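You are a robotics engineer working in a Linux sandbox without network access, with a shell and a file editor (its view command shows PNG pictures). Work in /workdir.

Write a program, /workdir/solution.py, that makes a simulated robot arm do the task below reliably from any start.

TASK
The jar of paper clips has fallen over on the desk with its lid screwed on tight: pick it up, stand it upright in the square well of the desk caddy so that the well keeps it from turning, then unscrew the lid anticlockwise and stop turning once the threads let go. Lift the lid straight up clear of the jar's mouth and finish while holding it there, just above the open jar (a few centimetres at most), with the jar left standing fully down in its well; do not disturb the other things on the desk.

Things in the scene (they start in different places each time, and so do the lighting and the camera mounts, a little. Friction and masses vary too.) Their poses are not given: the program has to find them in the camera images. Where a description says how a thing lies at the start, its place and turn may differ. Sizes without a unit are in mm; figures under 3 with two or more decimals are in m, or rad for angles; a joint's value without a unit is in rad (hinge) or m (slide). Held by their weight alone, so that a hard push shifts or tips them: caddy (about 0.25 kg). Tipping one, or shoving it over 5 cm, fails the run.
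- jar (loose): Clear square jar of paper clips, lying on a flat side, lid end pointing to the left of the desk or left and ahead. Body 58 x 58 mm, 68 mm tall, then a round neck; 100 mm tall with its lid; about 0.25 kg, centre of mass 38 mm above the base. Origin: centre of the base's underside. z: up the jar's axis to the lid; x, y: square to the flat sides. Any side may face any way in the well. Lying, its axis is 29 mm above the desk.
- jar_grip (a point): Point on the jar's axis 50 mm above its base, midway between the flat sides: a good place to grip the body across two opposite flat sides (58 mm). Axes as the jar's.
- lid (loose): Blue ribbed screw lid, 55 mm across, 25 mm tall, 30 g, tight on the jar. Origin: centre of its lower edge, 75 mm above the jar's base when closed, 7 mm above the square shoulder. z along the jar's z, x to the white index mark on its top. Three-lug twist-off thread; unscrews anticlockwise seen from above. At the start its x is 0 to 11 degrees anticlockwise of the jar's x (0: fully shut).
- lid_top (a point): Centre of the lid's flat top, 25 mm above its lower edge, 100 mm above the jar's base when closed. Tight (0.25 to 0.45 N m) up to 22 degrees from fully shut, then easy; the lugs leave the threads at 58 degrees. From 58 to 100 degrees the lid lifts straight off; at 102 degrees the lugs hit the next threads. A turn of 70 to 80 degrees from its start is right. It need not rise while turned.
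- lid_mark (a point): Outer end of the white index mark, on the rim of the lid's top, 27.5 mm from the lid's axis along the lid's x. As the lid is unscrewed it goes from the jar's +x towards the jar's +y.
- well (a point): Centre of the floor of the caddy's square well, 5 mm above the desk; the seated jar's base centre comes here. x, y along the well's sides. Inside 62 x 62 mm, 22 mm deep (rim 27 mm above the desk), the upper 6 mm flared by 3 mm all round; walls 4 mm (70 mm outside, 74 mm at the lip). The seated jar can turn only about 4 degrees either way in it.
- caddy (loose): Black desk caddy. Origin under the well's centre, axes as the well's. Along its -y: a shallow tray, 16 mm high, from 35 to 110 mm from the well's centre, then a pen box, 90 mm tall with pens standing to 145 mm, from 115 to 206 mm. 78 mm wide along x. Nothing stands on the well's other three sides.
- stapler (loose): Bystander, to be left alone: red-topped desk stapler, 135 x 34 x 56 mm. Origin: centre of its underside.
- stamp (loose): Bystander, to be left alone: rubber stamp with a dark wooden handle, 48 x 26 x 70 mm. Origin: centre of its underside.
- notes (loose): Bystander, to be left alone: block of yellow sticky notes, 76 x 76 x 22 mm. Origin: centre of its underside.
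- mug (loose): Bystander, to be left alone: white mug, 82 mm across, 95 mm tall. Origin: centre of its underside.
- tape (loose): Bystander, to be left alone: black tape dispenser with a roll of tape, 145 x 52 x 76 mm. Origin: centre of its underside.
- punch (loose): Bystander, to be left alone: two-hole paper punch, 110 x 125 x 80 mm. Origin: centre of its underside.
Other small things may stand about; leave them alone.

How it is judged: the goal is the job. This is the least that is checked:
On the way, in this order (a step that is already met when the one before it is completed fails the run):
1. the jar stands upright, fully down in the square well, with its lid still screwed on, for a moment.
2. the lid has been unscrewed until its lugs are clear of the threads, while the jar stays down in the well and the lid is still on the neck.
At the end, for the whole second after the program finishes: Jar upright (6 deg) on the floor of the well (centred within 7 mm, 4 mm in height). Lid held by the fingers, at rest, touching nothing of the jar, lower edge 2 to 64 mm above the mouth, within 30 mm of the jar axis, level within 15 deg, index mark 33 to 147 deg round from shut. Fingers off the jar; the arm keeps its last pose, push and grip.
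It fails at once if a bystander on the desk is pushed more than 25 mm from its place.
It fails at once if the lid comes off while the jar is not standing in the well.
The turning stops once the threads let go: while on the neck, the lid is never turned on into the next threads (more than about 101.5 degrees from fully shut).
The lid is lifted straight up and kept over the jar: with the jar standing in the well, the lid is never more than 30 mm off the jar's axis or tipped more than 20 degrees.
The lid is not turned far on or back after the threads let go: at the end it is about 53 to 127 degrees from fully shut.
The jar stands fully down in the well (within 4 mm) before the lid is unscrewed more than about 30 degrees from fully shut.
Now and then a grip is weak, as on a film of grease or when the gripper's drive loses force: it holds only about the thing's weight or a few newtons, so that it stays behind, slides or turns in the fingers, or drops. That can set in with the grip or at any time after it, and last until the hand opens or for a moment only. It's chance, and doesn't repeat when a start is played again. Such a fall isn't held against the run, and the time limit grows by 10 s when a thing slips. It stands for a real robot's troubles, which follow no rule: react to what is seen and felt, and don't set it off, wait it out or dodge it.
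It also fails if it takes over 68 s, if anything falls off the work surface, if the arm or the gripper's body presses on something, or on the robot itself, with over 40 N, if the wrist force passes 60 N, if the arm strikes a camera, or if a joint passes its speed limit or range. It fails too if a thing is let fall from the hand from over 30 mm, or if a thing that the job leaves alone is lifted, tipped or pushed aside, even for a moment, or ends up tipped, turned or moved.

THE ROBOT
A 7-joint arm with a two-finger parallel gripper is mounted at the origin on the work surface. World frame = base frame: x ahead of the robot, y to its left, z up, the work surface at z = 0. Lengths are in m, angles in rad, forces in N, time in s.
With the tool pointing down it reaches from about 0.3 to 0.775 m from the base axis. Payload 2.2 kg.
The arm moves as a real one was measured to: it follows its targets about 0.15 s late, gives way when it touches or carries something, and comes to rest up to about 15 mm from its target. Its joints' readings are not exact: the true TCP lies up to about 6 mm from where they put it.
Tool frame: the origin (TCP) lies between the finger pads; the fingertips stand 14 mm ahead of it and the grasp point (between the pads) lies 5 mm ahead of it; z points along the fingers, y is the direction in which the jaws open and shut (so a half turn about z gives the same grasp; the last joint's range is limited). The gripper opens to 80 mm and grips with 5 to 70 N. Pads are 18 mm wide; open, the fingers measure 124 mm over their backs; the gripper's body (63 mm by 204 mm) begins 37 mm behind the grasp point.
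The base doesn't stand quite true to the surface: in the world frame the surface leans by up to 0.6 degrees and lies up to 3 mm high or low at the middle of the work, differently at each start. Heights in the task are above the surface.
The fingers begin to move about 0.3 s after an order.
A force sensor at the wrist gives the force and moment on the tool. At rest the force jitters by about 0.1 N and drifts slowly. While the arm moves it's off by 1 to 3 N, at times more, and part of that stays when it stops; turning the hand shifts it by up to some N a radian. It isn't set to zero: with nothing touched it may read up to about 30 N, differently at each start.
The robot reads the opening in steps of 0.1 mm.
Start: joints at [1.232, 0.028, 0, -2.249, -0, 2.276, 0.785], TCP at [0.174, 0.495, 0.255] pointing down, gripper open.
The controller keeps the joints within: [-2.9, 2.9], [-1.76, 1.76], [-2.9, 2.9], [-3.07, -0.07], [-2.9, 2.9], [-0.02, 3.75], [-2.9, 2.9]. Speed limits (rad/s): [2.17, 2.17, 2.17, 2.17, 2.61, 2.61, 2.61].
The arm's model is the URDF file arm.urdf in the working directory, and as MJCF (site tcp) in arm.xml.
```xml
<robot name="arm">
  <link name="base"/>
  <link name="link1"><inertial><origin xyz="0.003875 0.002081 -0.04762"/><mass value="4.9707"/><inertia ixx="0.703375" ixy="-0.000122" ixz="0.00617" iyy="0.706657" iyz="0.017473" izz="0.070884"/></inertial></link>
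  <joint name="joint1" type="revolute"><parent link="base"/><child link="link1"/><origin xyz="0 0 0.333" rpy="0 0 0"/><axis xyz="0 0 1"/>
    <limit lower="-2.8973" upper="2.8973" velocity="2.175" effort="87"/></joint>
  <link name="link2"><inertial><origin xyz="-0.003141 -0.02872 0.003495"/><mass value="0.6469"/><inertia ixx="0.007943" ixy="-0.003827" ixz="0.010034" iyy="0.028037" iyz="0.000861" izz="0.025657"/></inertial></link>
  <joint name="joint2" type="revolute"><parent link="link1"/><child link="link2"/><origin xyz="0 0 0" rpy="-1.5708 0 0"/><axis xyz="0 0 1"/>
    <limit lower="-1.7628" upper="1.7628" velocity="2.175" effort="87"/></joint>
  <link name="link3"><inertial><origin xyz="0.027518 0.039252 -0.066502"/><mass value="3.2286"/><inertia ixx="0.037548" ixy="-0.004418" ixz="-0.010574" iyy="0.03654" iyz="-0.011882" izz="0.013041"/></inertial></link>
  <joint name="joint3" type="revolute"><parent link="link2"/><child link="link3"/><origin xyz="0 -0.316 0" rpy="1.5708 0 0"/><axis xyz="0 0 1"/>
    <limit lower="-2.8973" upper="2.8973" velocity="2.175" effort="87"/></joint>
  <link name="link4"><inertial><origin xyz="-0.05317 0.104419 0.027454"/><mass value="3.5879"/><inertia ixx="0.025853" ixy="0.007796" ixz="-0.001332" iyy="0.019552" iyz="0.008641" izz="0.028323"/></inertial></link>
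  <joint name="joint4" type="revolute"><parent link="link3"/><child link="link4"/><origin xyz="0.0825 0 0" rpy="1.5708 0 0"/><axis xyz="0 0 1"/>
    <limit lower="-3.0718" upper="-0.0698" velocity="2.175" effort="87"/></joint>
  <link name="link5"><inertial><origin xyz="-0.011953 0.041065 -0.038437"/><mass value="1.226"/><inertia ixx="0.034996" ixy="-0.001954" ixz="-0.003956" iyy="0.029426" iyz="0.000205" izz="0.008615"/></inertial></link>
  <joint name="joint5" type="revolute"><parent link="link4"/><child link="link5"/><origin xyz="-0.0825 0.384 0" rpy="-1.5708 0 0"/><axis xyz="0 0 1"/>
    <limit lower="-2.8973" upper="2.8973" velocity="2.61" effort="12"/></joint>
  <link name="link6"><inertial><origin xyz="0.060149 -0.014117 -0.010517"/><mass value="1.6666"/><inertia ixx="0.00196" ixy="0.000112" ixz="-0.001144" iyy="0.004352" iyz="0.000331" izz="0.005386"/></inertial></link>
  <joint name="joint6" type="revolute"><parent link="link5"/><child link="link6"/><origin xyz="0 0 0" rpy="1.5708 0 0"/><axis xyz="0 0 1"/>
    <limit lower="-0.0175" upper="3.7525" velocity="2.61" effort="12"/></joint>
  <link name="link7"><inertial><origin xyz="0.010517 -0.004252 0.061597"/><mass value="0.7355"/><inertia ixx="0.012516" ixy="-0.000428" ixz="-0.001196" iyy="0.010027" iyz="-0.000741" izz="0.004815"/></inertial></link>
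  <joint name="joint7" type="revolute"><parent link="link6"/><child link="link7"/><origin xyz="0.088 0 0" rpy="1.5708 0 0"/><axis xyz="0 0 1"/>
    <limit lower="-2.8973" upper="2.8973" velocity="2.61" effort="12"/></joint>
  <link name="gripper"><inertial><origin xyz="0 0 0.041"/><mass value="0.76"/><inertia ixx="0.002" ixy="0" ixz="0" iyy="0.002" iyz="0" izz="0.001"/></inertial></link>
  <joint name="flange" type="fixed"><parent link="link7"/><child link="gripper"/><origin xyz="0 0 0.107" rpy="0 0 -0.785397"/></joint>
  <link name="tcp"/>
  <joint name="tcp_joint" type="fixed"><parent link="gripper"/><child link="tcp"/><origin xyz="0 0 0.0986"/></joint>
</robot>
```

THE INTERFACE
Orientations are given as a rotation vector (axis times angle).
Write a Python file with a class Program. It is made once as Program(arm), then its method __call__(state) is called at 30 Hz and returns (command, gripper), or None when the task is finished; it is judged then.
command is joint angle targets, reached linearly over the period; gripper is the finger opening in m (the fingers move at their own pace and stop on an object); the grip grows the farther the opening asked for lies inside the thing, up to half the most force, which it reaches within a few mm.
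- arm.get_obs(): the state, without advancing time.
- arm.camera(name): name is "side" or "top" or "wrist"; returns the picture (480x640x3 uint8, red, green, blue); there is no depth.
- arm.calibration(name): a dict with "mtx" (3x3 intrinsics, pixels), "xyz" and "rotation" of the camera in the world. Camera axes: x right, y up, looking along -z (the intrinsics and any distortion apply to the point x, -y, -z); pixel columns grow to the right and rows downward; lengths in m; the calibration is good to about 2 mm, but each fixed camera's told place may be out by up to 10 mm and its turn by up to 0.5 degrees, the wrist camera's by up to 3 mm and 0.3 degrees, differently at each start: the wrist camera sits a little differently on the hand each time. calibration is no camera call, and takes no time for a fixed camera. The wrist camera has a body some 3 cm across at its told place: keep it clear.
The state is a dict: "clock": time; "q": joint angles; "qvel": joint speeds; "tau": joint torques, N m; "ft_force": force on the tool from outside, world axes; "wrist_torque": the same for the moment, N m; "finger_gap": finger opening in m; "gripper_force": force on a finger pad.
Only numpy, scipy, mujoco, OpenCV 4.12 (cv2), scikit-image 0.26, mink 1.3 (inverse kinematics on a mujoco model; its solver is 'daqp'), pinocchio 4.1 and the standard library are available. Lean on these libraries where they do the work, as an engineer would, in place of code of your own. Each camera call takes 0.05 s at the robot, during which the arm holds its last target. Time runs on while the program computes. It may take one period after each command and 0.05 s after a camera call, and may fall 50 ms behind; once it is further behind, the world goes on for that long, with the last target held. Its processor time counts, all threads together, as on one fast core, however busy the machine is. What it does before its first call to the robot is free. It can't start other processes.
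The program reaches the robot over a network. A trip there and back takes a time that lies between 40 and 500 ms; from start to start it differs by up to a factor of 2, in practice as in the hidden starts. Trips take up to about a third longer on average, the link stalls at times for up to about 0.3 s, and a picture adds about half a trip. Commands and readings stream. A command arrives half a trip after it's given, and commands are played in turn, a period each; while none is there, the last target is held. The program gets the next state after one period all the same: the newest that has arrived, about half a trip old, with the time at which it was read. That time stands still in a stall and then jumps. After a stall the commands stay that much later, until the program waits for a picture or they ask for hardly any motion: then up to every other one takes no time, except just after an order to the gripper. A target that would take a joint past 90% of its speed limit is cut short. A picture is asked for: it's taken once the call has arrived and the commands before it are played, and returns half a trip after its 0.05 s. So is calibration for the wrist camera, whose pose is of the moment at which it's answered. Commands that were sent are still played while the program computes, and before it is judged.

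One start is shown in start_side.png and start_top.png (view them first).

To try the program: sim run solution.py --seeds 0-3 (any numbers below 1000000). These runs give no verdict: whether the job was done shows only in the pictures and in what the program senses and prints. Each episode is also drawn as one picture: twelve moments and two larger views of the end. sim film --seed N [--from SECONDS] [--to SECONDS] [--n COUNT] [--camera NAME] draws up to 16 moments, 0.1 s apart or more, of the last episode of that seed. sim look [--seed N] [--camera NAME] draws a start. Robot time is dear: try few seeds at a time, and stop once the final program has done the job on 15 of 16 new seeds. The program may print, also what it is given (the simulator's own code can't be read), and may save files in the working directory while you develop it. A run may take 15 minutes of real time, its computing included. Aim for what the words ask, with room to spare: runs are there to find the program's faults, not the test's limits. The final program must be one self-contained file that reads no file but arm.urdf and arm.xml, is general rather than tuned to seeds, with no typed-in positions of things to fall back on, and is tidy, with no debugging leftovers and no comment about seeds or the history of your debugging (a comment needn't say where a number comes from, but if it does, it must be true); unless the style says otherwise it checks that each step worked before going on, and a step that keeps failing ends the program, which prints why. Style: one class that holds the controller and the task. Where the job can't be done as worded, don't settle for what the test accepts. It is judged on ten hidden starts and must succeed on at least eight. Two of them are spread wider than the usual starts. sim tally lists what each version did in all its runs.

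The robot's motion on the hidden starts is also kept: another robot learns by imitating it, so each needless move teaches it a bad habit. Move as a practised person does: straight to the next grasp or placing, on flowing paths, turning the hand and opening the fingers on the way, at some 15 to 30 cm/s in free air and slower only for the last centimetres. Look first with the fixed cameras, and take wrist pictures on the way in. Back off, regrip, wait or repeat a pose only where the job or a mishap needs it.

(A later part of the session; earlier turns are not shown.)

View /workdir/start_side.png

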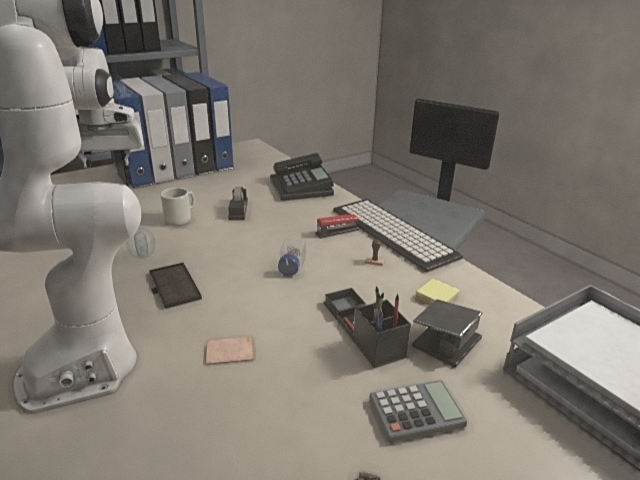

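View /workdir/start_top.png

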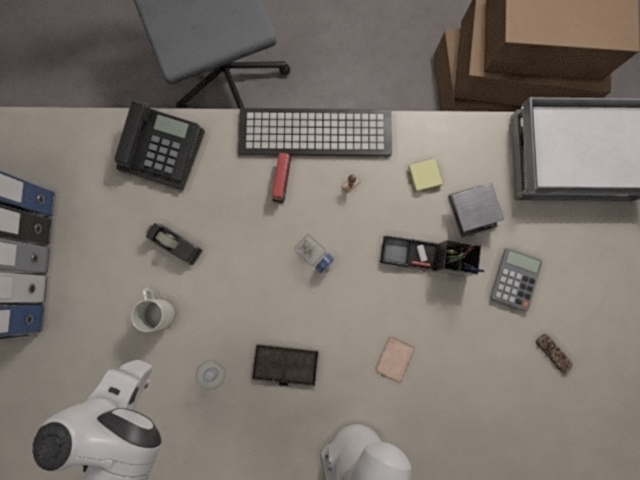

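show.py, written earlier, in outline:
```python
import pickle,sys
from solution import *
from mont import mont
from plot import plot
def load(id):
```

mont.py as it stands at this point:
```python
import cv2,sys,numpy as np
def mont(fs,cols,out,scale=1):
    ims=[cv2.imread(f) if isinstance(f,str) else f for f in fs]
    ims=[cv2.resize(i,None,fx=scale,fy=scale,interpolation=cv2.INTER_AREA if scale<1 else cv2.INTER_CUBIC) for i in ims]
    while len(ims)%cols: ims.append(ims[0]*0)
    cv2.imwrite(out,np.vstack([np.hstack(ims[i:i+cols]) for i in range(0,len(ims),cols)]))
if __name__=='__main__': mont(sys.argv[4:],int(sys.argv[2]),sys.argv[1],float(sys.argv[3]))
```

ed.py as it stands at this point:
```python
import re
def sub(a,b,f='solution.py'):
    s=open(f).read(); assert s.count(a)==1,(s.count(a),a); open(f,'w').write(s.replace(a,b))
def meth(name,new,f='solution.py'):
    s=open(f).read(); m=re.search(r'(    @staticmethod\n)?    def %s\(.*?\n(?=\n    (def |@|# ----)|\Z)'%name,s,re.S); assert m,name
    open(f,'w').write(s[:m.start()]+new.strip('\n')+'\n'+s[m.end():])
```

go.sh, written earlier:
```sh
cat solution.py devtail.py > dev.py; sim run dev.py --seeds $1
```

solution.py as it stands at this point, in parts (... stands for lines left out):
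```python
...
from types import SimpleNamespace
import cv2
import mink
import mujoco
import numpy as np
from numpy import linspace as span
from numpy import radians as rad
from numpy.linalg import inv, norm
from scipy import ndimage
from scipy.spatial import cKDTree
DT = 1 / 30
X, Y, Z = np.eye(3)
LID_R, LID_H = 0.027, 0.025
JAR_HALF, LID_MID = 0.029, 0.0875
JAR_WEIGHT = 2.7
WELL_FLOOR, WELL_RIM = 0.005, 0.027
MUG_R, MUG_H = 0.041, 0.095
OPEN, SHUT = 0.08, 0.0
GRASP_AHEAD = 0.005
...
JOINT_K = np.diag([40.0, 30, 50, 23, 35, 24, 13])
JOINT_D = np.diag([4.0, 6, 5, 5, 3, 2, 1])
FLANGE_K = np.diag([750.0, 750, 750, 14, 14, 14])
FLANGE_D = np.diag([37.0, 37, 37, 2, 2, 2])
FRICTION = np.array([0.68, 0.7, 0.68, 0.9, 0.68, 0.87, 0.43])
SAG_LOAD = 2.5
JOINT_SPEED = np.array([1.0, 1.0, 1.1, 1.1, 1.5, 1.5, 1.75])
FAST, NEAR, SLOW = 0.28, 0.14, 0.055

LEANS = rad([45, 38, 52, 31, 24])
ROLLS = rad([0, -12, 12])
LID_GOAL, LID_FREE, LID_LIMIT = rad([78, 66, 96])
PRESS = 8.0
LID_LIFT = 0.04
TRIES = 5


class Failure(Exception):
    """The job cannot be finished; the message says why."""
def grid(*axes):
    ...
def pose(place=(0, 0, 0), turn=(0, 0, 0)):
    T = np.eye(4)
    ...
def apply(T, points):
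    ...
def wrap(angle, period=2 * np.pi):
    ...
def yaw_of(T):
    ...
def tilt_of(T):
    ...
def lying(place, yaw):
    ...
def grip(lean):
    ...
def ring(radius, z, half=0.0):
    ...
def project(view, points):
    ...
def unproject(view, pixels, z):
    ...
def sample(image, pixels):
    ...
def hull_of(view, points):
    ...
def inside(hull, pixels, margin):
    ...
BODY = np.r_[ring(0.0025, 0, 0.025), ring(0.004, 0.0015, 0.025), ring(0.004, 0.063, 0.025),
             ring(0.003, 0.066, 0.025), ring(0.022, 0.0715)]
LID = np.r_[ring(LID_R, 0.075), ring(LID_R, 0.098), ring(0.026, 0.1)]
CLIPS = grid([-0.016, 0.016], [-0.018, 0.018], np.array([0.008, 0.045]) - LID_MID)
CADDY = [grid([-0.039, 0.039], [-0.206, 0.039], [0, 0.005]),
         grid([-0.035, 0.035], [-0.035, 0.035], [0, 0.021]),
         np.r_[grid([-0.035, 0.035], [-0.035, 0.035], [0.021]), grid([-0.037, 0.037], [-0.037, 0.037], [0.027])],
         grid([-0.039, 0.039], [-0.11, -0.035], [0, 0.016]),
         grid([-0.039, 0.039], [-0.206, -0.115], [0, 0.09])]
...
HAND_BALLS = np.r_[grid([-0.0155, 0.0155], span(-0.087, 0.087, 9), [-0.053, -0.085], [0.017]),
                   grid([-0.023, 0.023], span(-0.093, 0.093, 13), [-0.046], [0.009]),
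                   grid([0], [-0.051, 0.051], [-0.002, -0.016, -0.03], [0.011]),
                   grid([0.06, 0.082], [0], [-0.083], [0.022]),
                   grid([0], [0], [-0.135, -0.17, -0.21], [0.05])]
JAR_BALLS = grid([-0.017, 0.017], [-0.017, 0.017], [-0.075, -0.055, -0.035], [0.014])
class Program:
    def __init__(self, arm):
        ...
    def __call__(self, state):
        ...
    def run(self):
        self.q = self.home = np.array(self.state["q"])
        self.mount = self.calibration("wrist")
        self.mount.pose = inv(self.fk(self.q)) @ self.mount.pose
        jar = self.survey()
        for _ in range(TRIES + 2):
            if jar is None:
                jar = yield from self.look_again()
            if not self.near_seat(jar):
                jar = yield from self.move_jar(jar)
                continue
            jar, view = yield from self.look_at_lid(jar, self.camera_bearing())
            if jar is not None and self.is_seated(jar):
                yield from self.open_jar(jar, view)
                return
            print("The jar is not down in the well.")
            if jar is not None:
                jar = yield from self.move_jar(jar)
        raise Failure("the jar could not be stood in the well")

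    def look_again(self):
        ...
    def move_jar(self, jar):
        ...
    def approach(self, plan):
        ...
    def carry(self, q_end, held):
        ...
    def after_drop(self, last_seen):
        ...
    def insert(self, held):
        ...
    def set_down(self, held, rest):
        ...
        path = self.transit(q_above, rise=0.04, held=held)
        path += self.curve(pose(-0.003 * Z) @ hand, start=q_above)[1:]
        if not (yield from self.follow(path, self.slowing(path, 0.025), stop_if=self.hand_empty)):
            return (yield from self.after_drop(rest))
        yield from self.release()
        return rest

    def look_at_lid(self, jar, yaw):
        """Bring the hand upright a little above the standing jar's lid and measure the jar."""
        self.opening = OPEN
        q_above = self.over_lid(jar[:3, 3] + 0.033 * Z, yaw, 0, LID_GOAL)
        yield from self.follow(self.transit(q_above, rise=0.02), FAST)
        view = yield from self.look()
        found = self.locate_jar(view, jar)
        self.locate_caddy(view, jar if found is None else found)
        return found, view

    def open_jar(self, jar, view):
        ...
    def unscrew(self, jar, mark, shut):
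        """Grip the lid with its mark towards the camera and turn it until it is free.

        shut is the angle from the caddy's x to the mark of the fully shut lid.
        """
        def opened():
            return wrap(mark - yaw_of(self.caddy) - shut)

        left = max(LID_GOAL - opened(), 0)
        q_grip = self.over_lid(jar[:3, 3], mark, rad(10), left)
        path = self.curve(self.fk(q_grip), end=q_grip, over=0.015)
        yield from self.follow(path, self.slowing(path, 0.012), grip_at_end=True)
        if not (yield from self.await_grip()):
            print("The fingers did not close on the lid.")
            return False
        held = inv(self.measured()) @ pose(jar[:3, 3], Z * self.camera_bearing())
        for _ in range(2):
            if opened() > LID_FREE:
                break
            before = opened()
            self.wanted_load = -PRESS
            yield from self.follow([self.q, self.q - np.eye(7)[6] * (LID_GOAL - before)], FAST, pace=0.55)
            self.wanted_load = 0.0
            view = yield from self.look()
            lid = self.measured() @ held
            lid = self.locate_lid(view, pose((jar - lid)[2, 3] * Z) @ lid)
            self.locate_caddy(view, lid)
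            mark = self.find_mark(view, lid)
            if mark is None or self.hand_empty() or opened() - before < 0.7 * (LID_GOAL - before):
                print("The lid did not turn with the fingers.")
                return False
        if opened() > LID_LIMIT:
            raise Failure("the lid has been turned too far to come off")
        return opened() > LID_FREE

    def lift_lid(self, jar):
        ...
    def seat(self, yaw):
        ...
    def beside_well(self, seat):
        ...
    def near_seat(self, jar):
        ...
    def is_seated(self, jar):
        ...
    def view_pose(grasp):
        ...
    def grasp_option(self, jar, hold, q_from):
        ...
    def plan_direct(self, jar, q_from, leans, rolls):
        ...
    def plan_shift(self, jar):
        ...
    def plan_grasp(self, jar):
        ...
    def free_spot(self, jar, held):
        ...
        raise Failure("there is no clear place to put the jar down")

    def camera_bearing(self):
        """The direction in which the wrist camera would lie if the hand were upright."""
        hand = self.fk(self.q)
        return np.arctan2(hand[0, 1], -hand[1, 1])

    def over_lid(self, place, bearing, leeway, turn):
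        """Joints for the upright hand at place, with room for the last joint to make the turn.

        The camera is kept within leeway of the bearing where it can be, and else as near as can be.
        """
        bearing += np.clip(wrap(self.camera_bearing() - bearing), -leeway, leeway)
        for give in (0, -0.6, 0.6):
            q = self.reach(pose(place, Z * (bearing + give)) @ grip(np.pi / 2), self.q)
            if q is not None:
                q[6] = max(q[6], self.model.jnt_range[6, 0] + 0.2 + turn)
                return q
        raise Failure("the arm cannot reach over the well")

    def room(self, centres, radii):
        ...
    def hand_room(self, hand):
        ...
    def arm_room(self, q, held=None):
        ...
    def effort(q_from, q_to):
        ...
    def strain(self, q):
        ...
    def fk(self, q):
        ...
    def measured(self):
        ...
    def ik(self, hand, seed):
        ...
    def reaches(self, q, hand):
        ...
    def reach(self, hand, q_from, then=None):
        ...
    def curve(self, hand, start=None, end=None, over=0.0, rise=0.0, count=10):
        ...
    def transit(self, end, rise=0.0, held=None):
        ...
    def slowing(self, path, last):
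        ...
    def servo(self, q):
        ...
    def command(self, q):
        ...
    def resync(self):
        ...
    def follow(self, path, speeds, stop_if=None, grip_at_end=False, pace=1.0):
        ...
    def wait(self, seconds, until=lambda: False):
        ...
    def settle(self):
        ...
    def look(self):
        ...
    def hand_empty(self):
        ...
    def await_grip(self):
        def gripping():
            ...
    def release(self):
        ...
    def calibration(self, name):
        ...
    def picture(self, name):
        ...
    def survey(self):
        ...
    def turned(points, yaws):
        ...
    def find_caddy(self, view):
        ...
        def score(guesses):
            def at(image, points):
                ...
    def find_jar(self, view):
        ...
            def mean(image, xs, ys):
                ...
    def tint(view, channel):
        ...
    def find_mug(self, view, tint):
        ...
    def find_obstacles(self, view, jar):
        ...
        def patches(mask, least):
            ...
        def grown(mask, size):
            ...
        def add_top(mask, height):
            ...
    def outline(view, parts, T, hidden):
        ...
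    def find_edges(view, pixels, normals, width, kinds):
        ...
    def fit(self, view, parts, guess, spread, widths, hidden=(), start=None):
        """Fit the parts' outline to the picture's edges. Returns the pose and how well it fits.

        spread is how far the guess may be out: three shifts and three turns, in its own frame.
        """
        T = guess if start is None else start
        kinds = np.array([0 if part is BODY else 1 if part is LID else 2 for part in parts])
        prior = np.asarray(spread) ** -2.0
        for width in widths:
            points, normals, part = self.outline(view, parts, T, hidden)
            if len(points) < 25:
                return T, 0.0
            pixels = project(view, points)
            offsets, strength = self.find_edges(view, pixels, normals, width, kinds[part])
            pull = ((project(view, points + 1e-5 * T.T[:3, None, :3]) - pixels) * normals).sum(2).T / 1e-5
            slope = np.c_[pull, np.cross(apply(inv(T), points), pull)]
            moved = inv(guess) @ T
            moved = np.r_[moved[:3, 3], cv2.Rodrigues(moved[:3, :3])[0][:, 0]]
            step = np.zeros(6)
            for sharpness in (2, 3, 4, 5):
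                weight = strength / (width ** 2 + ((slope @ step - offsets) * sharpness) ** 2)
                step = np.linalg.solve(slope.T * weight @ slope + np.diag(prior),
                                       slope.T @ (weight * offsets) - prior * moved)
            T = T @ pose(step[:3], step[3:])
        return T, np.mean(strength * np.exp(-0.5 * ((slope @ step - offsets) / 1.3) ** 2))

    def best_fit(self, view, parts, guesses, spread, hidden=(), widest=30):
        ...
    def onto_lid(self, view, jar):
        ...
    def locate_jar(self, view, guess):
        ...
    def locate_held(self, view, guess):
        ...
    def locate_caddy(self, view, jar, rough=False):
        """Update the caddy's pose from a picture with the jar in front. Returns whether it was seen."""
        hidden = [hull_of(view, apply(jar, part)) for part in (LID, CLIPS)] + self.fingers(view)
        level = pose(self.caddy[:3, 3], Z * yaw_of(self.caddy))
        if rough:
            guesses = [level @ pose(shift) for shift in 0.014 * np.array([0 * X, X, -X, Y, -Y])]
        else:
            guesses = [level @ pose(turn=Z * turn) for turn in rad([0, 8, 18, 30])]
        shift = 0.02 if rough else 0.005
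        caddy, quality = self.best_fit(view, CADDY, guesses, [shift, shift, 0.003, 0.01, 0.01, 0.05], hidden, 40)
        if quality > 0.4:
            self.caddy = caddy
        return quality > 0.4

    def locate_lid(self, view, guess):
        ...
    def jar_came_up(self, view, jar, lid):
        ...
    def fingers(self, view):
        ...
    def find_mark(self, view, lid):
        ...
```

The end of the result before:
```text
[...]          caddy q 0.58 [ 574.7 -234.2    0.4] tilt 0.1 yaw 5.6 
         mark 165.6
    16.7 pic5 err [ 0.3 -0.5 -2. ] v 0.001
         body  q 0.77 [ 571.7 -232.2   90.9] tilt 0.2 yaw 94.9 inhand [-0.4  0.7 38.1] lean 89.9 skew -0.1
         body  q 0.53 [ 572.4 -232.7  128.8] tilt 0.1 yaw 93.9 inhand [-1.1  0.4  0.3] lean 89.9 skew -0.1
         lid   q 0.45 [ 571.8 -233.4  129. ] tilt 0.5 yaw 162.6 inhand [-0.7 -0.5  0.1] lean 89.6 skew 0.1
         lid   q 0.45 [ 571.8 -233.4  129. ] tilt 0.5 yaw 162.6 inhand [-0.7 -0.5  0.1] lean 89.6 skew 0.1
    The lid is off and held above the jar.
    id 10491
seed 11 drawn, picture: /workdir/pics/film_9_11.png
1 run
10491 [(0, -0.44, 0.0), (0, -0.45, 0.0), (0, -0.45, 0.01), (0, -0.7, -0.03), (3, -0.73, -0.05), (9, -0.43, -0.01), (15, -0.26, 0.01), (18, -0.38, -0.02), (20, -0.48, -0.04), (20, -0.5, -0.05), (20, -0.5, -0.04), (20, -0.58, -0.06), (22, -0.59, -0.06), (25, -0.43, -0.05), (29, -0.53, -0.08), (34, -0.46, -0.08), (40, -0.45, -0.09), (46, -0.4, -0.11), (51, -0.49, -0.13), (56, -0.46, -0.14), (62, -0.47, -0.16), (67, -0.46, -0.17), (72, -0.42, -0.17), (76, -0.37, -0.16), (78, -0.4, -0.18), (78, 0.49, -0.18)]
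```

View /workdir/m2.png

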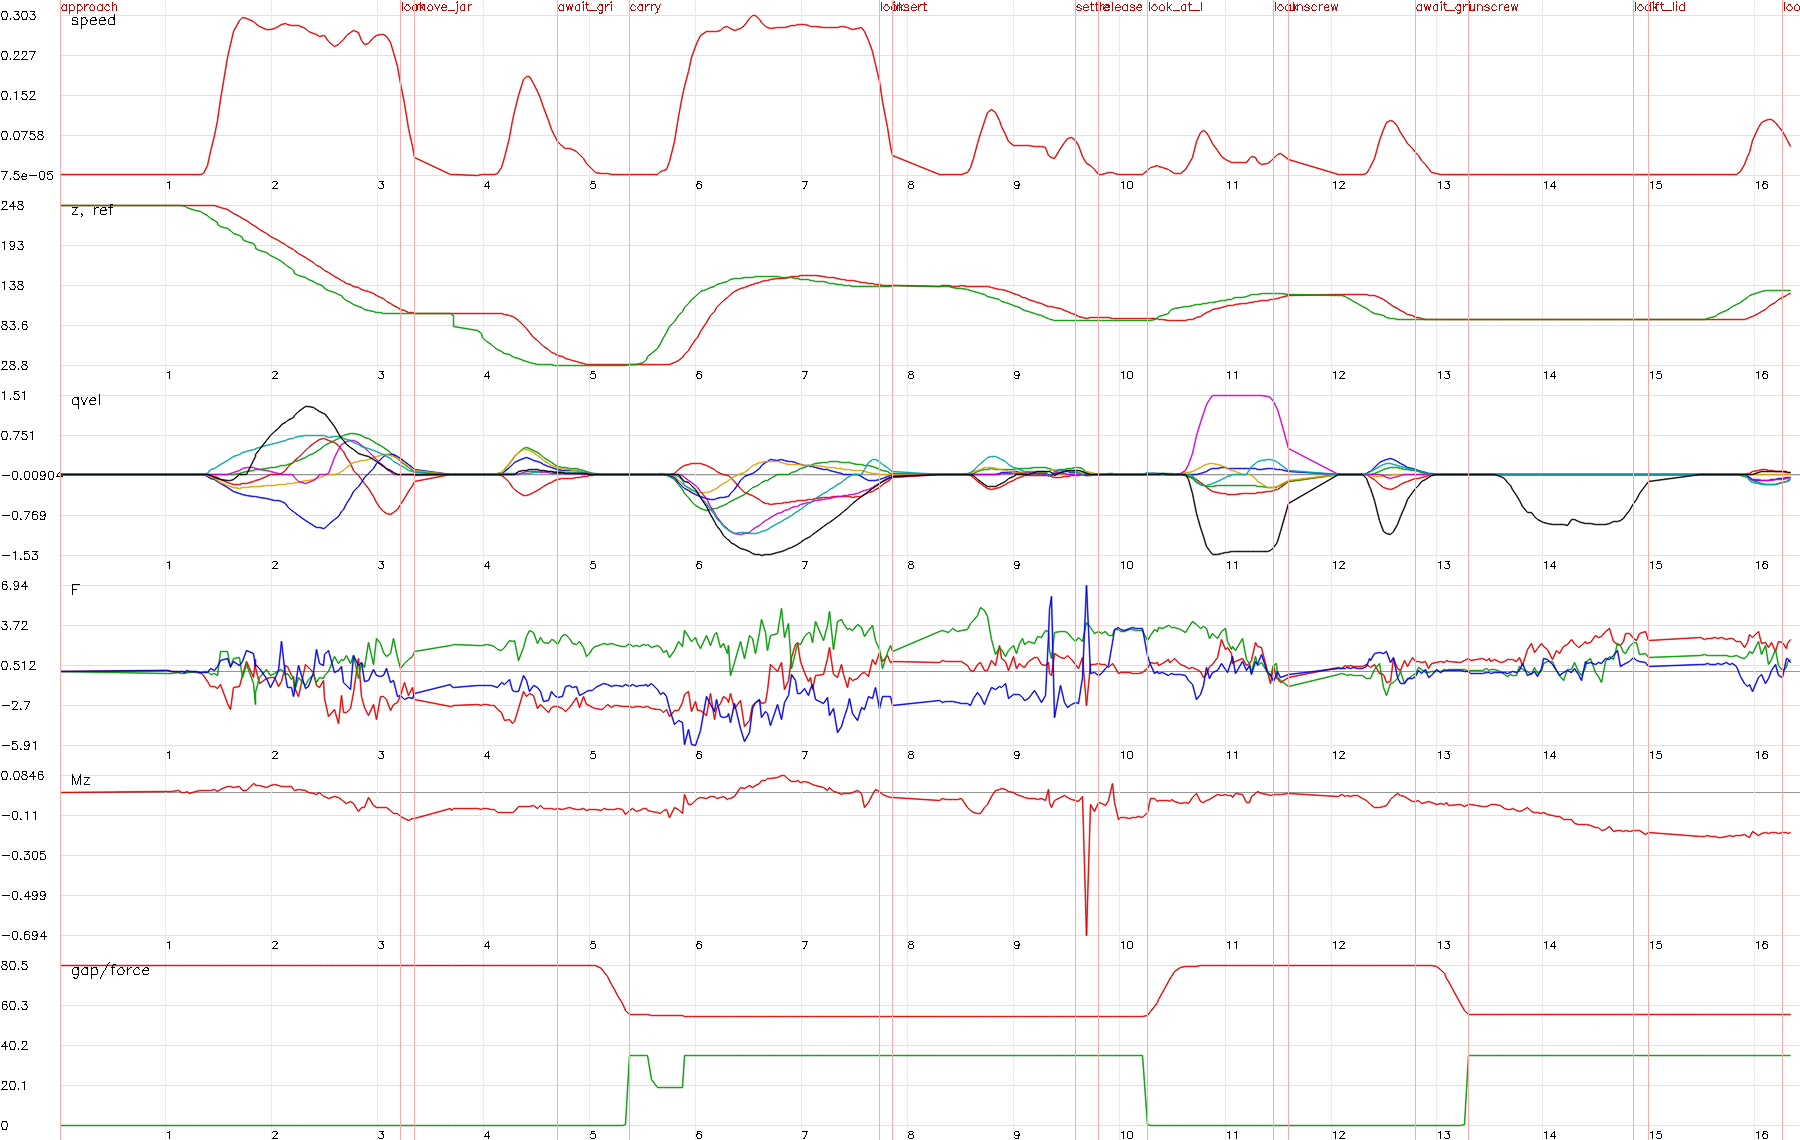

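```bash
cd /workdir; f=$(sim film --seed 11 --from 5.1 --to 6.2 --n 12 --camera wrist | sed 's/.*picture: //'); echo $f; cp $f m.png; python - <<'E'
from show import *
for id in (6333,4485,10491):
    L,V,F=load(id); print(id,[(round(l['clock'],2),round(1e3*l['finger_gap'],1),round(l['gripper_force'])) for a,l in zip(L,L[1:]) if l['finger_gap']<.06 and (abs(a['finger_gap']-l['finger_gap'])>5e-5 or abs(a['gripper_force']-l['gripper_force'])>1)])
E
```

View /workdir/m.png

```text
/workdir/pics/part_0_11.png
6333 [(5.6, 56.8, 0), (5.63, 54.6, 35), (10.3, 55.7, 0), (10.33, 58.0, 0), (12.94, 58.5, 0), (12.97, 55.5, 35), (12.99, 55.4, 35), (13.03, 55.3, 35)]
4485 [(5.97, 57.8, 35), (8.18, 58.0, 12), (12.73, 58.5, 0), (12.77, 55.3, 19), (12.8, 55.0, 35), (17.48, 55.7, 1), (17.48, 56.2, 0), (17.52, 58.4, 0), (20.13, 59.3, 0), (20.21, 55.1, 35)]
10491 [(5.34, 57.7, 0), (5.38, 55.7, 35), (5.58, 54.9, 23), (5.64, 54.9, 19), (5.9, 54.8, 35), (10.27, 55.1, 0), (10.3, 56.9, 0), (10.33, 59.5, 0), (13.26, 57.7, 0), (13.3, 55.6, 35)]
```

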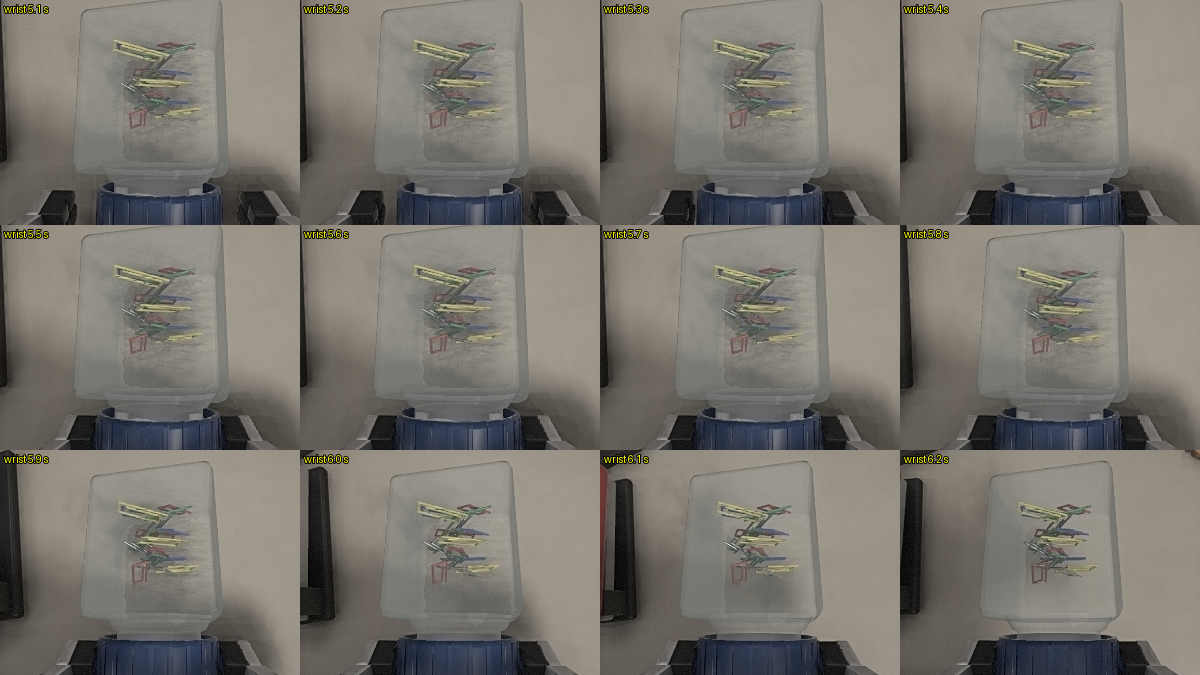

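```bash
cd /workdir; f=$(sim film --seed 11 --from 6.2 --to 10.7 --n 16 --camera wrist | sed 's/.*picture: //'); cp $f m.png; f=$(sim film --seed 11 --from 5.6 --to 6.2 --n 4 --camera wrist | sed 's/.*picture: //'); python mont.py m2.png 1 1.6 $f; python - <<'E'
from show import *
L,V,F=load(10491); P=Program(None)
for f in F[:4]:
    if not f['caddy']:
        h=inv(P.fk(V[f['pic']].st['q']))@f['T']; print(f['pic'],np.degrees(np.arctan2(h[1,0],-h[1,1])))
E
```

View /workdir/m.png

View /workdir/m2.png

```text
1 -12.135538191404407
2 -11.258544509854607
3 -11.129512127948894
```

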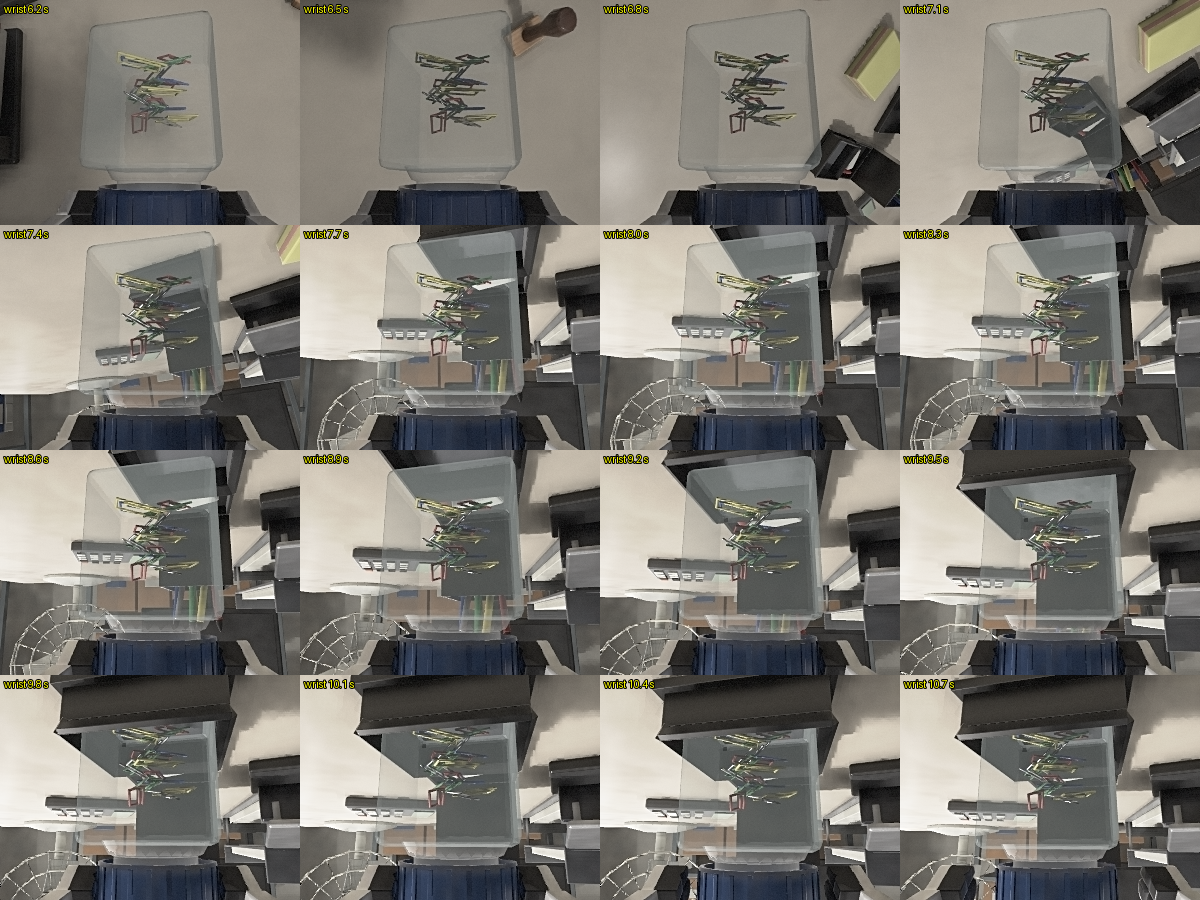

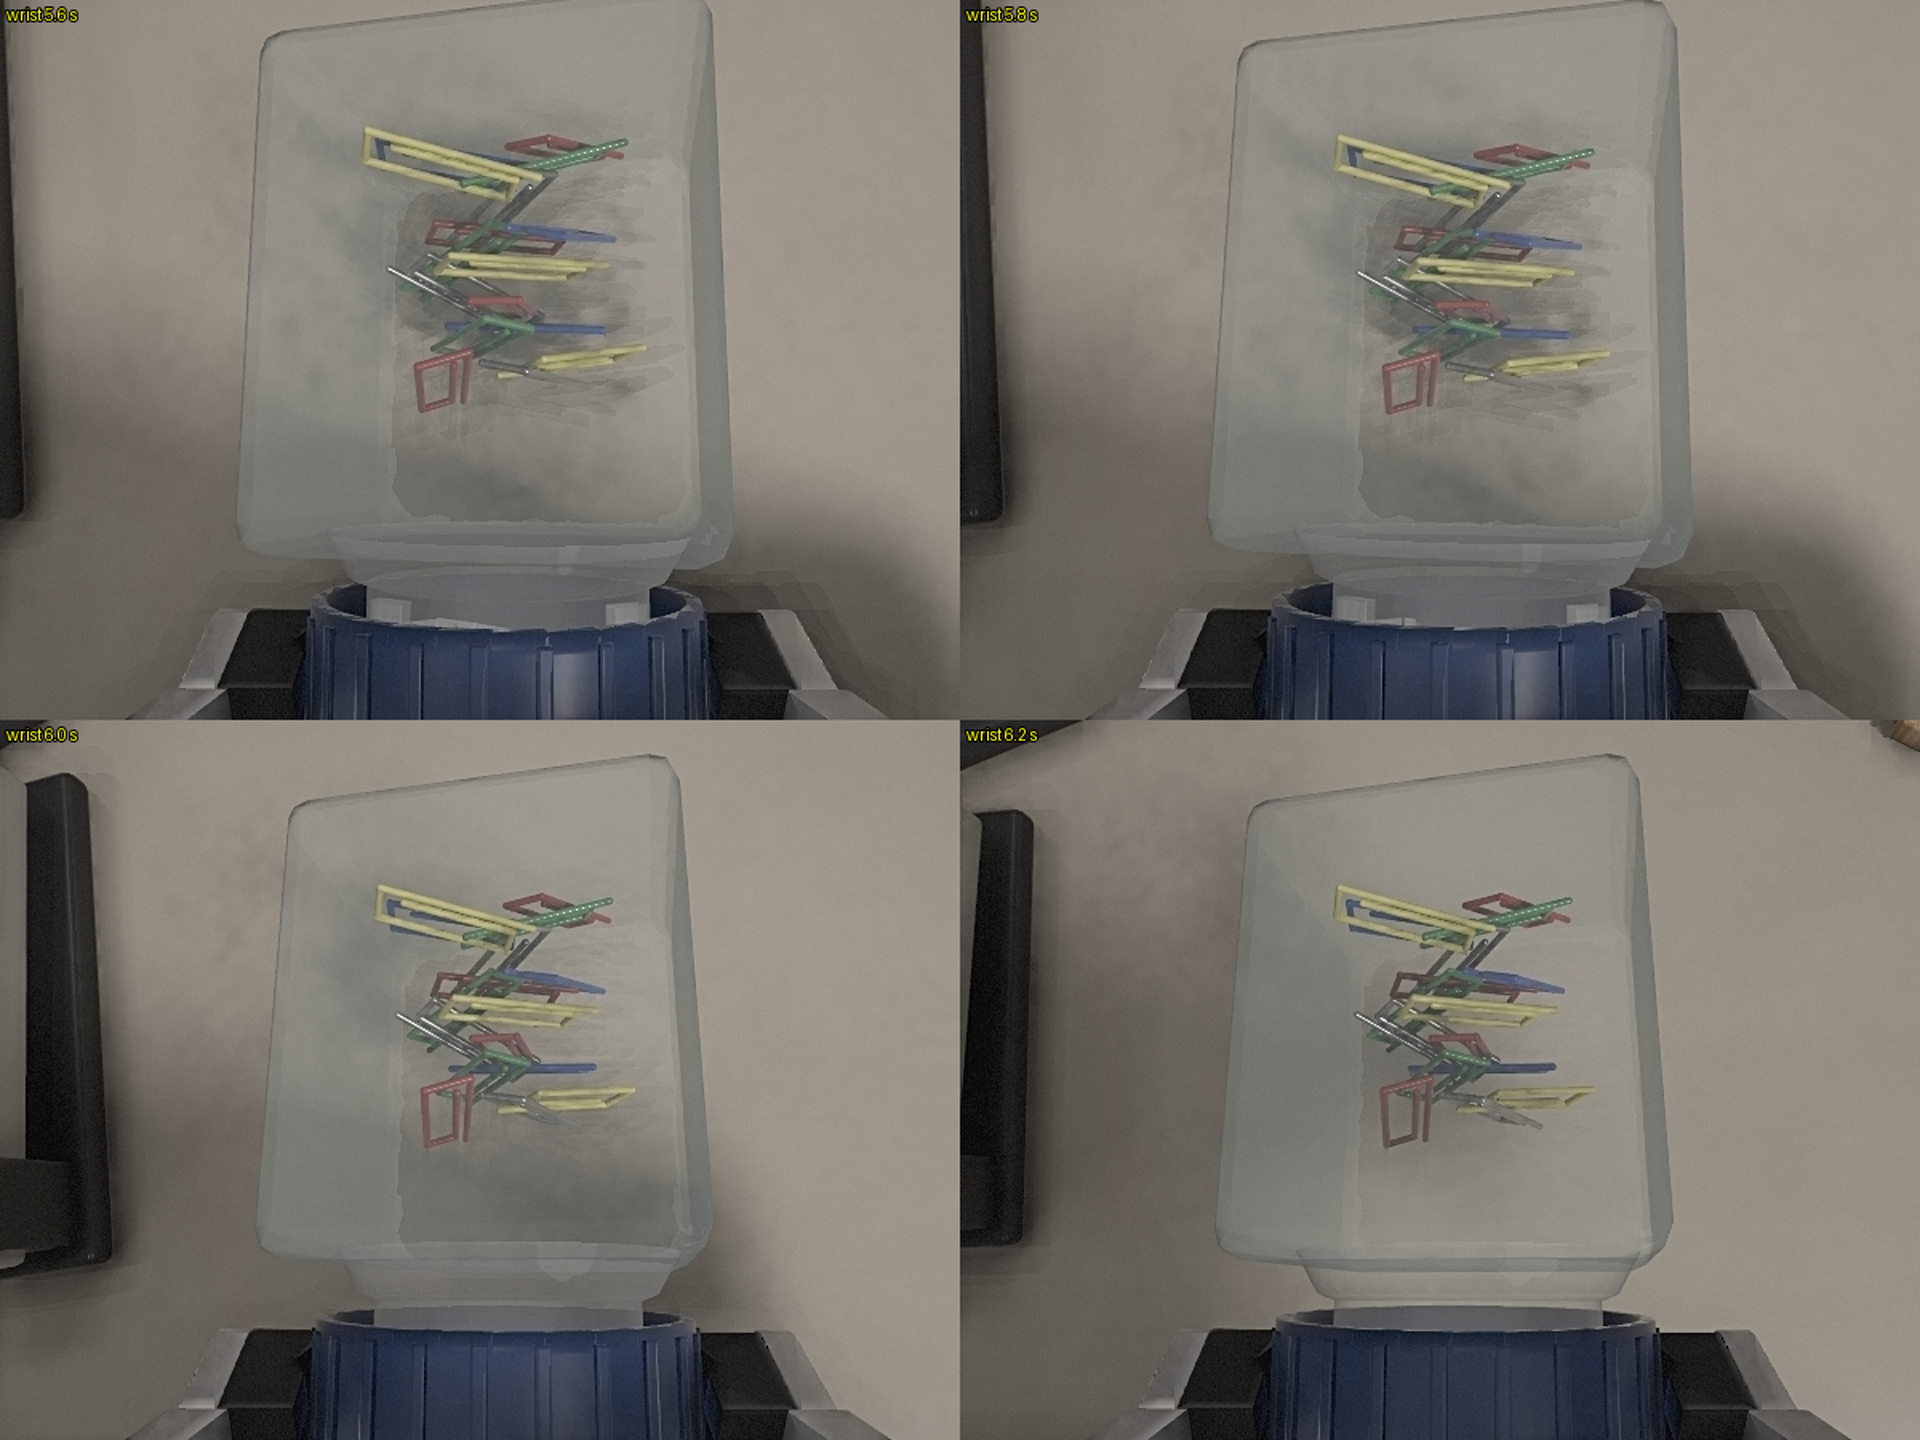

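```bash
cd /workdir; cat > exp3.py <<'E'

class Program(Program):
    def run(s):
        s.q = s.home = np.array(s.state["q"]); s.mount = s.calibration("wrist"); s.mount.pose = inv(s.fk(s.q)) @ s.mount.pose
        jar=s.survey(); plan=s.plan_grasp(jar); jar=yield from s.approach(plan)
        def mark(jar,t):
            yield from s.follow(s.curve(jar@grip(rad(50))@pose(-.09*Z),rise=.03),FAST); v=yield from s.look(); jar=s.locate_jar(v,jar)
            A=rad(np.arange(-40,41)); px=project(v,apply(jar,s.turned(grid(span(.014,.024,6),[0],[.0128]),A))); w=sample(v.tones[...,0]-v.tones[...,1],px).mean(1)
            print('MARK',t,np.degrees(A[ndimage.uniform_filter1d(w,7).argmax()])); return jar
        def take(jar,roll):
            H=jar@pose(turn=Z*rad(roll))@pose(.01*abs(rad(roll))*X)@grip(rad(45)); p=s.curve(H,over=.03)
            yield from s.follow(p,s.slowing(p,.015),grip_at_end=True); yield from s.await_grip(); yield from s.wait(.4); return H
        def twist(jar,H):
            yield from s.follow(s.curve(jar@pose(turn=Z*rad(12))@grip(rad(45))),.02,pace=.3); v=yield from s.look()
            T=s.best_fit(v,[BODY],[jar,jar@pose(turn=Z*rad(12))],[.005,.005,.005,.05,.05,.2])[0]; print('BODY ROLL',np.degrees(yaw_of(inv(jar)@T)))
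            yield from s.follow(s.curve(H),.02,pace=.3)
        jar=yield from mark(jar,'fresh')
        H=yield from take(jar,0); yield from twist(jar,H); yield from s.release(); jar=yield from mark(jar,'after twist')
        H=yield from take(jar,-12); yield from s.release(); jar=yield from mark(jar,'after rolled grip')
        H=yield from take(jar,-12); s.wanted_load=2.7; yield from s.follow(s.curve(pose(.06*Z)@H),FAST); yield from s.wait(1); yield from s.follow(s.curve(H),.08); yield from s.release(); jar=yield from mark(jar,'after lift')
        H=yield from take(jar,0); yield from twist(jar,H); yield from s.release(); jar=yield from mark(jar,'after twist')
E
cat solution.py devtail.py exp3.py > dev.py; sim run dev.py --seeds 5-5 | grep -v pic
```

```text
seed 5: ran (27.67 s, 0.69 s of it while the program computed)
  peaks (forces smoothed over 0.04 s; joint_speed as a share of its limit): {'wrist_N': 5.25, 'joint_speed': 0.69}
  printed:
    plan [455.4 290.2  29. ] lean 45 roll 0 room 80 
         jar   q 0.67 [457. 289.  30.] tilt 89.5 yaw 130.2 inhand [-25.5   0.8  63.3] lean 45.3 skew 4.8
         jar   q 0.65 [456.  288.3  29.7] tilt 89.5 yaw 135.2 inhand [-0.7 -1.5 90.7] lean 50.3 skew -0.1
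    MARK fresh 1.0
    6.4 grip True 54.8 mm 35 N err [0.3 0.4 0.2]
         body  q 0.75 [456.6 290.5  31.2] tilt 89.4 yaw 162.8 inhand [1.2 0.7 0.1] lean 45.3 skew 0.4
    BODY ROLL 0.5945282861146578
         jar   q 0.67 [455.8 288.8  29.3] tilt 89.5 yaw 136.0 inhand [ 0.3 -1.3 91.4] lean 50.5 skew 0.4
    MARK after twist 4.0
    12.3 grip True 55.9 mm 35 N err [0.3 0.4 0.2]
         jar   q 0.67 [455.4 288.9  29.2] tilt 89.5 yaw 140.0 inhand [ 1.3  0.3 90.6] lean 50.3 skew -0.5
    MARK after rolled grip 5.0
    15.8 grip True 55.9 mm 35 N err [0.4 0.4 0.3]
         jar   q 0.67 [454.7 288.5  29.1] tilt 89.5 yaw 144.5 inhand [ 0.9 -0.3 90.4] lean 50.3 skew 0.1
    MARK after lift 4.0
    22.0 grip True 54.9 mm 35 N err [0.3 0.5 0.2]
         body  q 0.75 [455.5 290.   31.2] tilt 89.4 yaw 166.0 inhand [ 2.9  1.2 -2.6] lean 45.2 skew -0.2
    BODY ROLL 0.46812811281102684
         jar   q 0.66 [454.5 288.2  29.2] tilt 89.5 yaw 147.4 inhand [ 0.1 -1.3 90.5] lean 50.4 skew -0.1
    MARK after twist 2.0
    id 3105
1 run
```

```bash
cd /workdir; python - <<'E'
from ed import *
sub("PRESS = 8.0","PRESS = 6.0")
sub("self.over_lid(jar[:3, 3], mark, rad(10), left)","self.over_lid(jar[:3, 3], mark, left)")
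sub("+ 0.033 * Z, yaw, 0, LID_GOAL)","+ 0.033 * Z, bearing, LID_GOAL)")
sub("def look_at_lid(self, jar, yaw)","def look_at_lid(self, jar, bearing)")
sub("self.look_at_lid(jar, self.camera_bearing())","self.look_at_lid(jar, yaw_of(jar) + rad(5))")
sub("def over_lid(self, place, bearing, leeway, turn)","def over_lid(self, place, bearing, turn)")
sub("""        The camera is kept within leeway of the bearing where it can be, and else as near as can be.
        \"\"\"
        bearing += np.clip(wrap(self.camera_bearing() - bearing), -leeway, leeway)
""","""        The camera lies towards the bearing, or as near to it as that allows.
        \"\"\"
""")
sub("weight = strength / (width ** 2 + ((slope @ step - offsets) * sharpness) ** 2)","weight = strength / (1 + ((slope @ step - offsets) * sharpness / width) ** 2) / (width - 1.5) ** 2")
sub("[shift, shift, 0.003, 0.01, 0.01, 0.05]","[shift, shift, 0.004, 0.02, 0.02, 0.05]")
E
sh go.sh 15-15; sh go.sh 70-70; sh go.sh 0-1
```

```text
seed 15: ran (17.87 s, 0.85 s of it while the program computed)
  peaks (forces smoothed over 0.04 s; joint_speed as a share of its limit): {'wrist_N': 8.06, 'joint_speed': 0.69}
  printed:
    plan [504.2 348.   29. ] lean 24 roll -12 room 18 
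    3.2 pic1 err [ 0.8  0.7 -0.4] v 0.001
         jar   q 0.67 [508.  349.8  31.1] tilt 89.9 yaw -75.3 inhand [-12.2   4.5  72.3] lean 24.9 skew 2.2
    4.8 grip True 56.0 mm 35 N err [ 0.4  0.6 -0.2]
    7.5 pic2 err [ 2.6 -1.   0.1] v 0.005
         jar   q 0.57 [588.7   1.7 139.9] tilt 2.0 yaw 104.0 inhand [-3.3 -1.8 -0.7] lean 23.3 skew -1.6
         caddy q 0.56 [600.6 -38.   -3.2] tilt 0.4 yaw 13.0 
    11.5 pic3 err [ 1.4 -0.3 -1.5] v 0.005
         jar   q 0.68 [598.9 -39.6  92.5] tilt 0.8 yaw 102.7 inhand [-0.1 -3.8 28.3] lean 89.5 skew 0.2
         caddy q 0.85 [599.  -38.9   0.3] tilt 0.2 yaw 13.3 
         mark 93.9
    12.8 grip True 54.8 mm 35 N err [-0.7  0.1  0.2]
    15.1 pic4 err [-0.9 -0.6 -0.5] v 0.002
         lid   q 0.56 [597.2 -42.7  94.6] tilt 1.1 yaw 179.6 inhand [ 0.8 -2.5 -2.6] lean 88.7 skew -0.7
         lid   q 0.58 [600.7 -43.1  88.4] tilt 1.6 yaw 179.6 inhand [-2.8 -2.9  3.6] lean 88.3 skew 0.2
         caddy q 0.43 [602.1 -41.7  -1.8] tilt 0.8 yaw 14.4 
         mark 166.4
    16.4 pic5 err [ 0.5 -0.3 -2.2] v 0.001
         body  q 0.61 [598.5 -39.   92.7] tilt 0.8 yaw 103.2 inhand [-0.1  1.6 37.1] lean 89.3 skew 0.6
         body  q 0.28 [599.5 -41.2 130.4] tilt 0.8 yaw 103.7 inhand [-1.  -0.8 -0.6] lean 89.4 skew 0.6
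         lid   q 0.57 [598.  -42.9 131.8] tilt 1.3 yaw 179.8 inhand [ 0.4 -2.4 -2. ] lean 88.8 skew -0.8
         lid   q 0.57 [598.  -42.9 131.8] tilt 1.3 yaw 179.8 inhand [ 0.4 -2.4 -2. ] lean 88.8 skew -0.8
    The lid is off and held above the jar.
    id 3102
seed 15 drawn, picture: /workdir/pics/film_11_15.png
1 run
seed 70: ran (19.04 s, 0.92 s of it while the program computed)
  peaks (forces smoothed over 0.04 s; joint_speed as a share of its limit): {'wrist_N': 6.48, 'joint_speed': 0.69}
  printed:
    plan [596.1 271.   29. ] lean 31 roll 0 room 55 
    4.2 pic1 err [-0.9  0.3  0.6] v 0.010
         jar   q 0.72 [597.3 258.1  27.8] tilt 89.8 yaw -125.0 inhand [-17.4 -13.2  72.5] lean 31.4 skew -1.8
    5.8 grip True 54.9 mm 35 N err [-0.   0.5  0.2]
    8.7 pic2 err [ 0.3 -0.8  0. ] v 0.002
         jar   q 0.64 [ 440.7 -155.5  135.1] tilt 2.2 yaw 85.5 inhand [ 1.3 -1.6  0.5] lean 32.3 skew -1.7
         caddy q 0.68 [ 436.5 -192.9   -6.1] tilt 0.4 yaw -4.1 
    12.5 pic3 err [ 0.6 -0.8 -0.2] v 0.015
         jar   q 0.65 [ 437.1 -194.    88.3] tilt 1.0 yaw 85.4 inhand [ 0.4 -0.2 30.9] lean 89.0 skew -1.0
         caddy q 0.80 [ 437.4 -195.3   -2.9] tilt 0.4 yaw -3.8 
         mark 89.4
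    13.9 grip True 55.6 mm 35 N err [ 0.8 -0.5  0.7]
    16.3 pic4 err [ 0.5 -0.9  0.1] v 0.003
         lid   q 0.61 [ 436.3 -197.2   89.3] tilt 0.6 yaw 154.5 inhand [ 0.1 -2.7 -1. ] lean 89.4 skew -0.0
         lid   q 0.61 [ 436.3 -197.2   89.3] tilt 0.6 yaw 154.5 inhand [ 0.1 -2.7 -1. ] lean 89.4 skew -0.0
         caddy q 0.86 [ 437.9 -199.5   -4.7] tilt 0.4 yaw -3.8 
         mark 168.5
    17.6 pic5 err [-0.5 -0.4 -1.6] v 0.001
         body  q 0.54 [ 437.6 -192.    88.7] tilt 1.1 yaw 86.0 inhand [ 0.8  3.4 38.1] lean 88.6 skew -0.3
         body  q 0.29 [ 435.8 -193.7  126.8] tilt 1.0 yaw 84.5 inhand [1.8 0.9 0. ] lean 88.7 skew -0.3
         lid   q 0.63 [ 435.7 -197.7  128. ] tilt 1.4 yaw 154.8 inhand [ 0.3 -2.7 -1.2] lean 88.9 skew -0.1
         lid   q 0.63 [ 435.7 -197.7  128. ] tilt 1.4 yaw 154.8 inhand [ 0.3 -2.7 -1.2] lean 88.9 skew -0.1
    The lid is off and held above the jar.
    id 12425
seed 70 drawn, picture: /workdir/pics/film_12_70.png
1 run
seed 0: ran (17.22 s, 1.06 s of it while the program computed)
  peaks (forces smoothed over 0.04 s; joint_speed as a share of its limit): {'wrist_N': 6.7, 'joint_speed': 0.68}
  printed:
    plan [426.7 243.1  29. ] lean 38 roll 0 room 36 
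    3.7 pic1 err [-0.7 -1.7 -0. ] v 0.001
         jar   q 0.73 [417.  243.4  30.2] tilt 90.1 yaw -120.7 inhand [-28.5   0.1  60.8] lean 38.3 skew 0.6
    5.2 grip True 55.4 mm 35 N err [0.9 0.7 0.2]
    7.5 pic2 err [1.3 0.5 0.5] v 0.002
         jar   q 0.72 [473.7  62.9 138.1] tilt 1.7 yaw 73.2 inhand [-0.7  1.1 -1. ] lean 39.4 skew -0.2
         caddy q 0.77 [461.   31.2   4.9] tilt 0.4 yaw -15.8 
    11.1 pic3 err [ 1.3 -0.1 -0.4] v 0.012
         jar   q 0.70 [461.5  32.3  96.6] tilt 1.3 yaw 74.3 inhand [ 1.1 -1.8 33.4] lean 88.9 skew 0.6
         caddy q 0.83 [460.5  32.6   4.9] tilt 0.6 yaw -15.3 
         mark 97.9
    12.4 grip True 54.8 mm 35 N err [0.7 0.2 0.4]
    14.6 pic4 err [ 0.7 -0.   0. ] v 0.002
         lid   q 0.64 [462.   32.7  98.4] tilt 1.0 yaw 152.6 inhand [ 0.3  0.4 -1.9] lean 89.0 skew 0.6
         lid   q 0.64 [462.   32.7  98.4] tilt 1.0 yaw 152.6 inhand [ 0.3  0.4 -1.9] lean 89.0 skew 0.6
         caddy q 0.88 [461.6  33.    3.8] tilt 0.2 yaw -15.4 
         mark 166.2
    15.8 pic5 err [-0.1 -0.3 -1.3] v 0.003
         body  q 0.94 [463.   32.8  97. ] tilt 1.1 yaw 74.6 inhand [-0.5  1.4 38.3] lean 89.3 skew 0.7
         body  q 0.39 [460.2  31.6 135. ] tilt 1.3 yaw 74.3 inhand [ 1.5 -1.1  0.3] lean 89.1 skew 0.9
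         lid   q 0.67 [462.   32.5 137.2] tilt 1.2 yaw 152.8 inhand [ 0.3  0.4 -1.9] lean 89.0 skew 0.7
         lid   q 0.67 [462.   32.5 137.2] tilt 1.2 yaw 152.8 inhand [ 0.3  0.4 -1.9] lean 89.0 skew 0.7
    The lid is off and held above the jar.
    id 6961
seed 1: ran (22.29 s, 1.19 s of it while the program computed)
  peaks (forces smoothed over 0.04 s; joint_speed as a share of its limit): {'wrist_N': 21.13, 'joint_speed': 0.67}
  printed:
    plan [369.9 336.6  29. ] lean 38 roll -12 room 12 
    3.6 pic1 err [-0.3 -1.7 -0.1] v 0.001
         jar   q 0.73 [376.2 330.3  30.5] tilt 89.6 yaw 20.2 inhand [-16.1  10.9  70.9] lean 38.8 skew -0.8
    5.1 grip True 56.0 mm 35 N err [ 0.8  0.9 -0.1]
    8.1 pic2 err [ 1.2  0.1 -0.1] v 0.001
         jar   q 0.52 [ 581.5 -172.4  137.8] tilt 11.3 yaw 89.1 inhand [ 1.7  0.7 -4.6] lean 48.9 skew -2.2
         caddy q 0.73 [ 589.7 -221.2    1.7] tilt 1.2 yaw 2.7 
    The jar caught on the well's rim.
    10.8 pic3 err [ 0.8 -0.7 -1.2] v 0.001
         jar   q 0.52 [ 589.9 -193.3  135.8] tilt 3.0 yaw 90.8 inhand [ 0.6 -1.  -2.1] lean 48.1 skew -0.5
         caddy q 0.75 [ 589.  -224.1    2.6] tilt 1.1 yaw 2.6 
    The jar caught on the well's rim.
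    13.4 pic4 err [ 1.  -0.8 -1.3] v 0.002
         jar   q 0.57 [ 588.7 -197.6  136.8] tilt 1.8 yaw 95.5 inhand [-1.6 -3.   1.1] lean 47.8 skew 0.2
         caddy q 0.77 [ 589.4 -224.9    2.7] tilt 1.0 yaw 2.6 
    The jar caught on the well's rim.
    16.0 pic5 err [ 0.4 -1.  -1.1] v 0.002
         jar   q 0.62 [ 591.2 -194.5  138.1] tilt 1.7 yaw 92.4 inhand [-1.5 -2.4  0.6] lean 48.2 skew 0.1
         caddy q 0.72 [ 590.5 -223.6    2.5] tilt 1.1 yaw 2.4 
    The jar caught on the well's rim.
    18.6 pic6 err [ 0.7 -0.5 -1.1] v 0.007
         jar   q 0.61 [ 592.1 -193.5  137.1] tilt 0.8 yaw 93.2 inhand [-1.4 -2.4  1.2] lean 47.1 skew -0.1
         caddy q 0.74 [ 589.5 -225.6    2.8] tilt 1.2 yaw 2.3 
    The jar caught on the well's rim.
    Stopped: the jar would not go into the well
    id 2021
seed 0 drawn, picture: /workdir/pics/film_14_0.png
seed 1 drawn, picture: /workdir/pics/film_14_1.png
2 run
```

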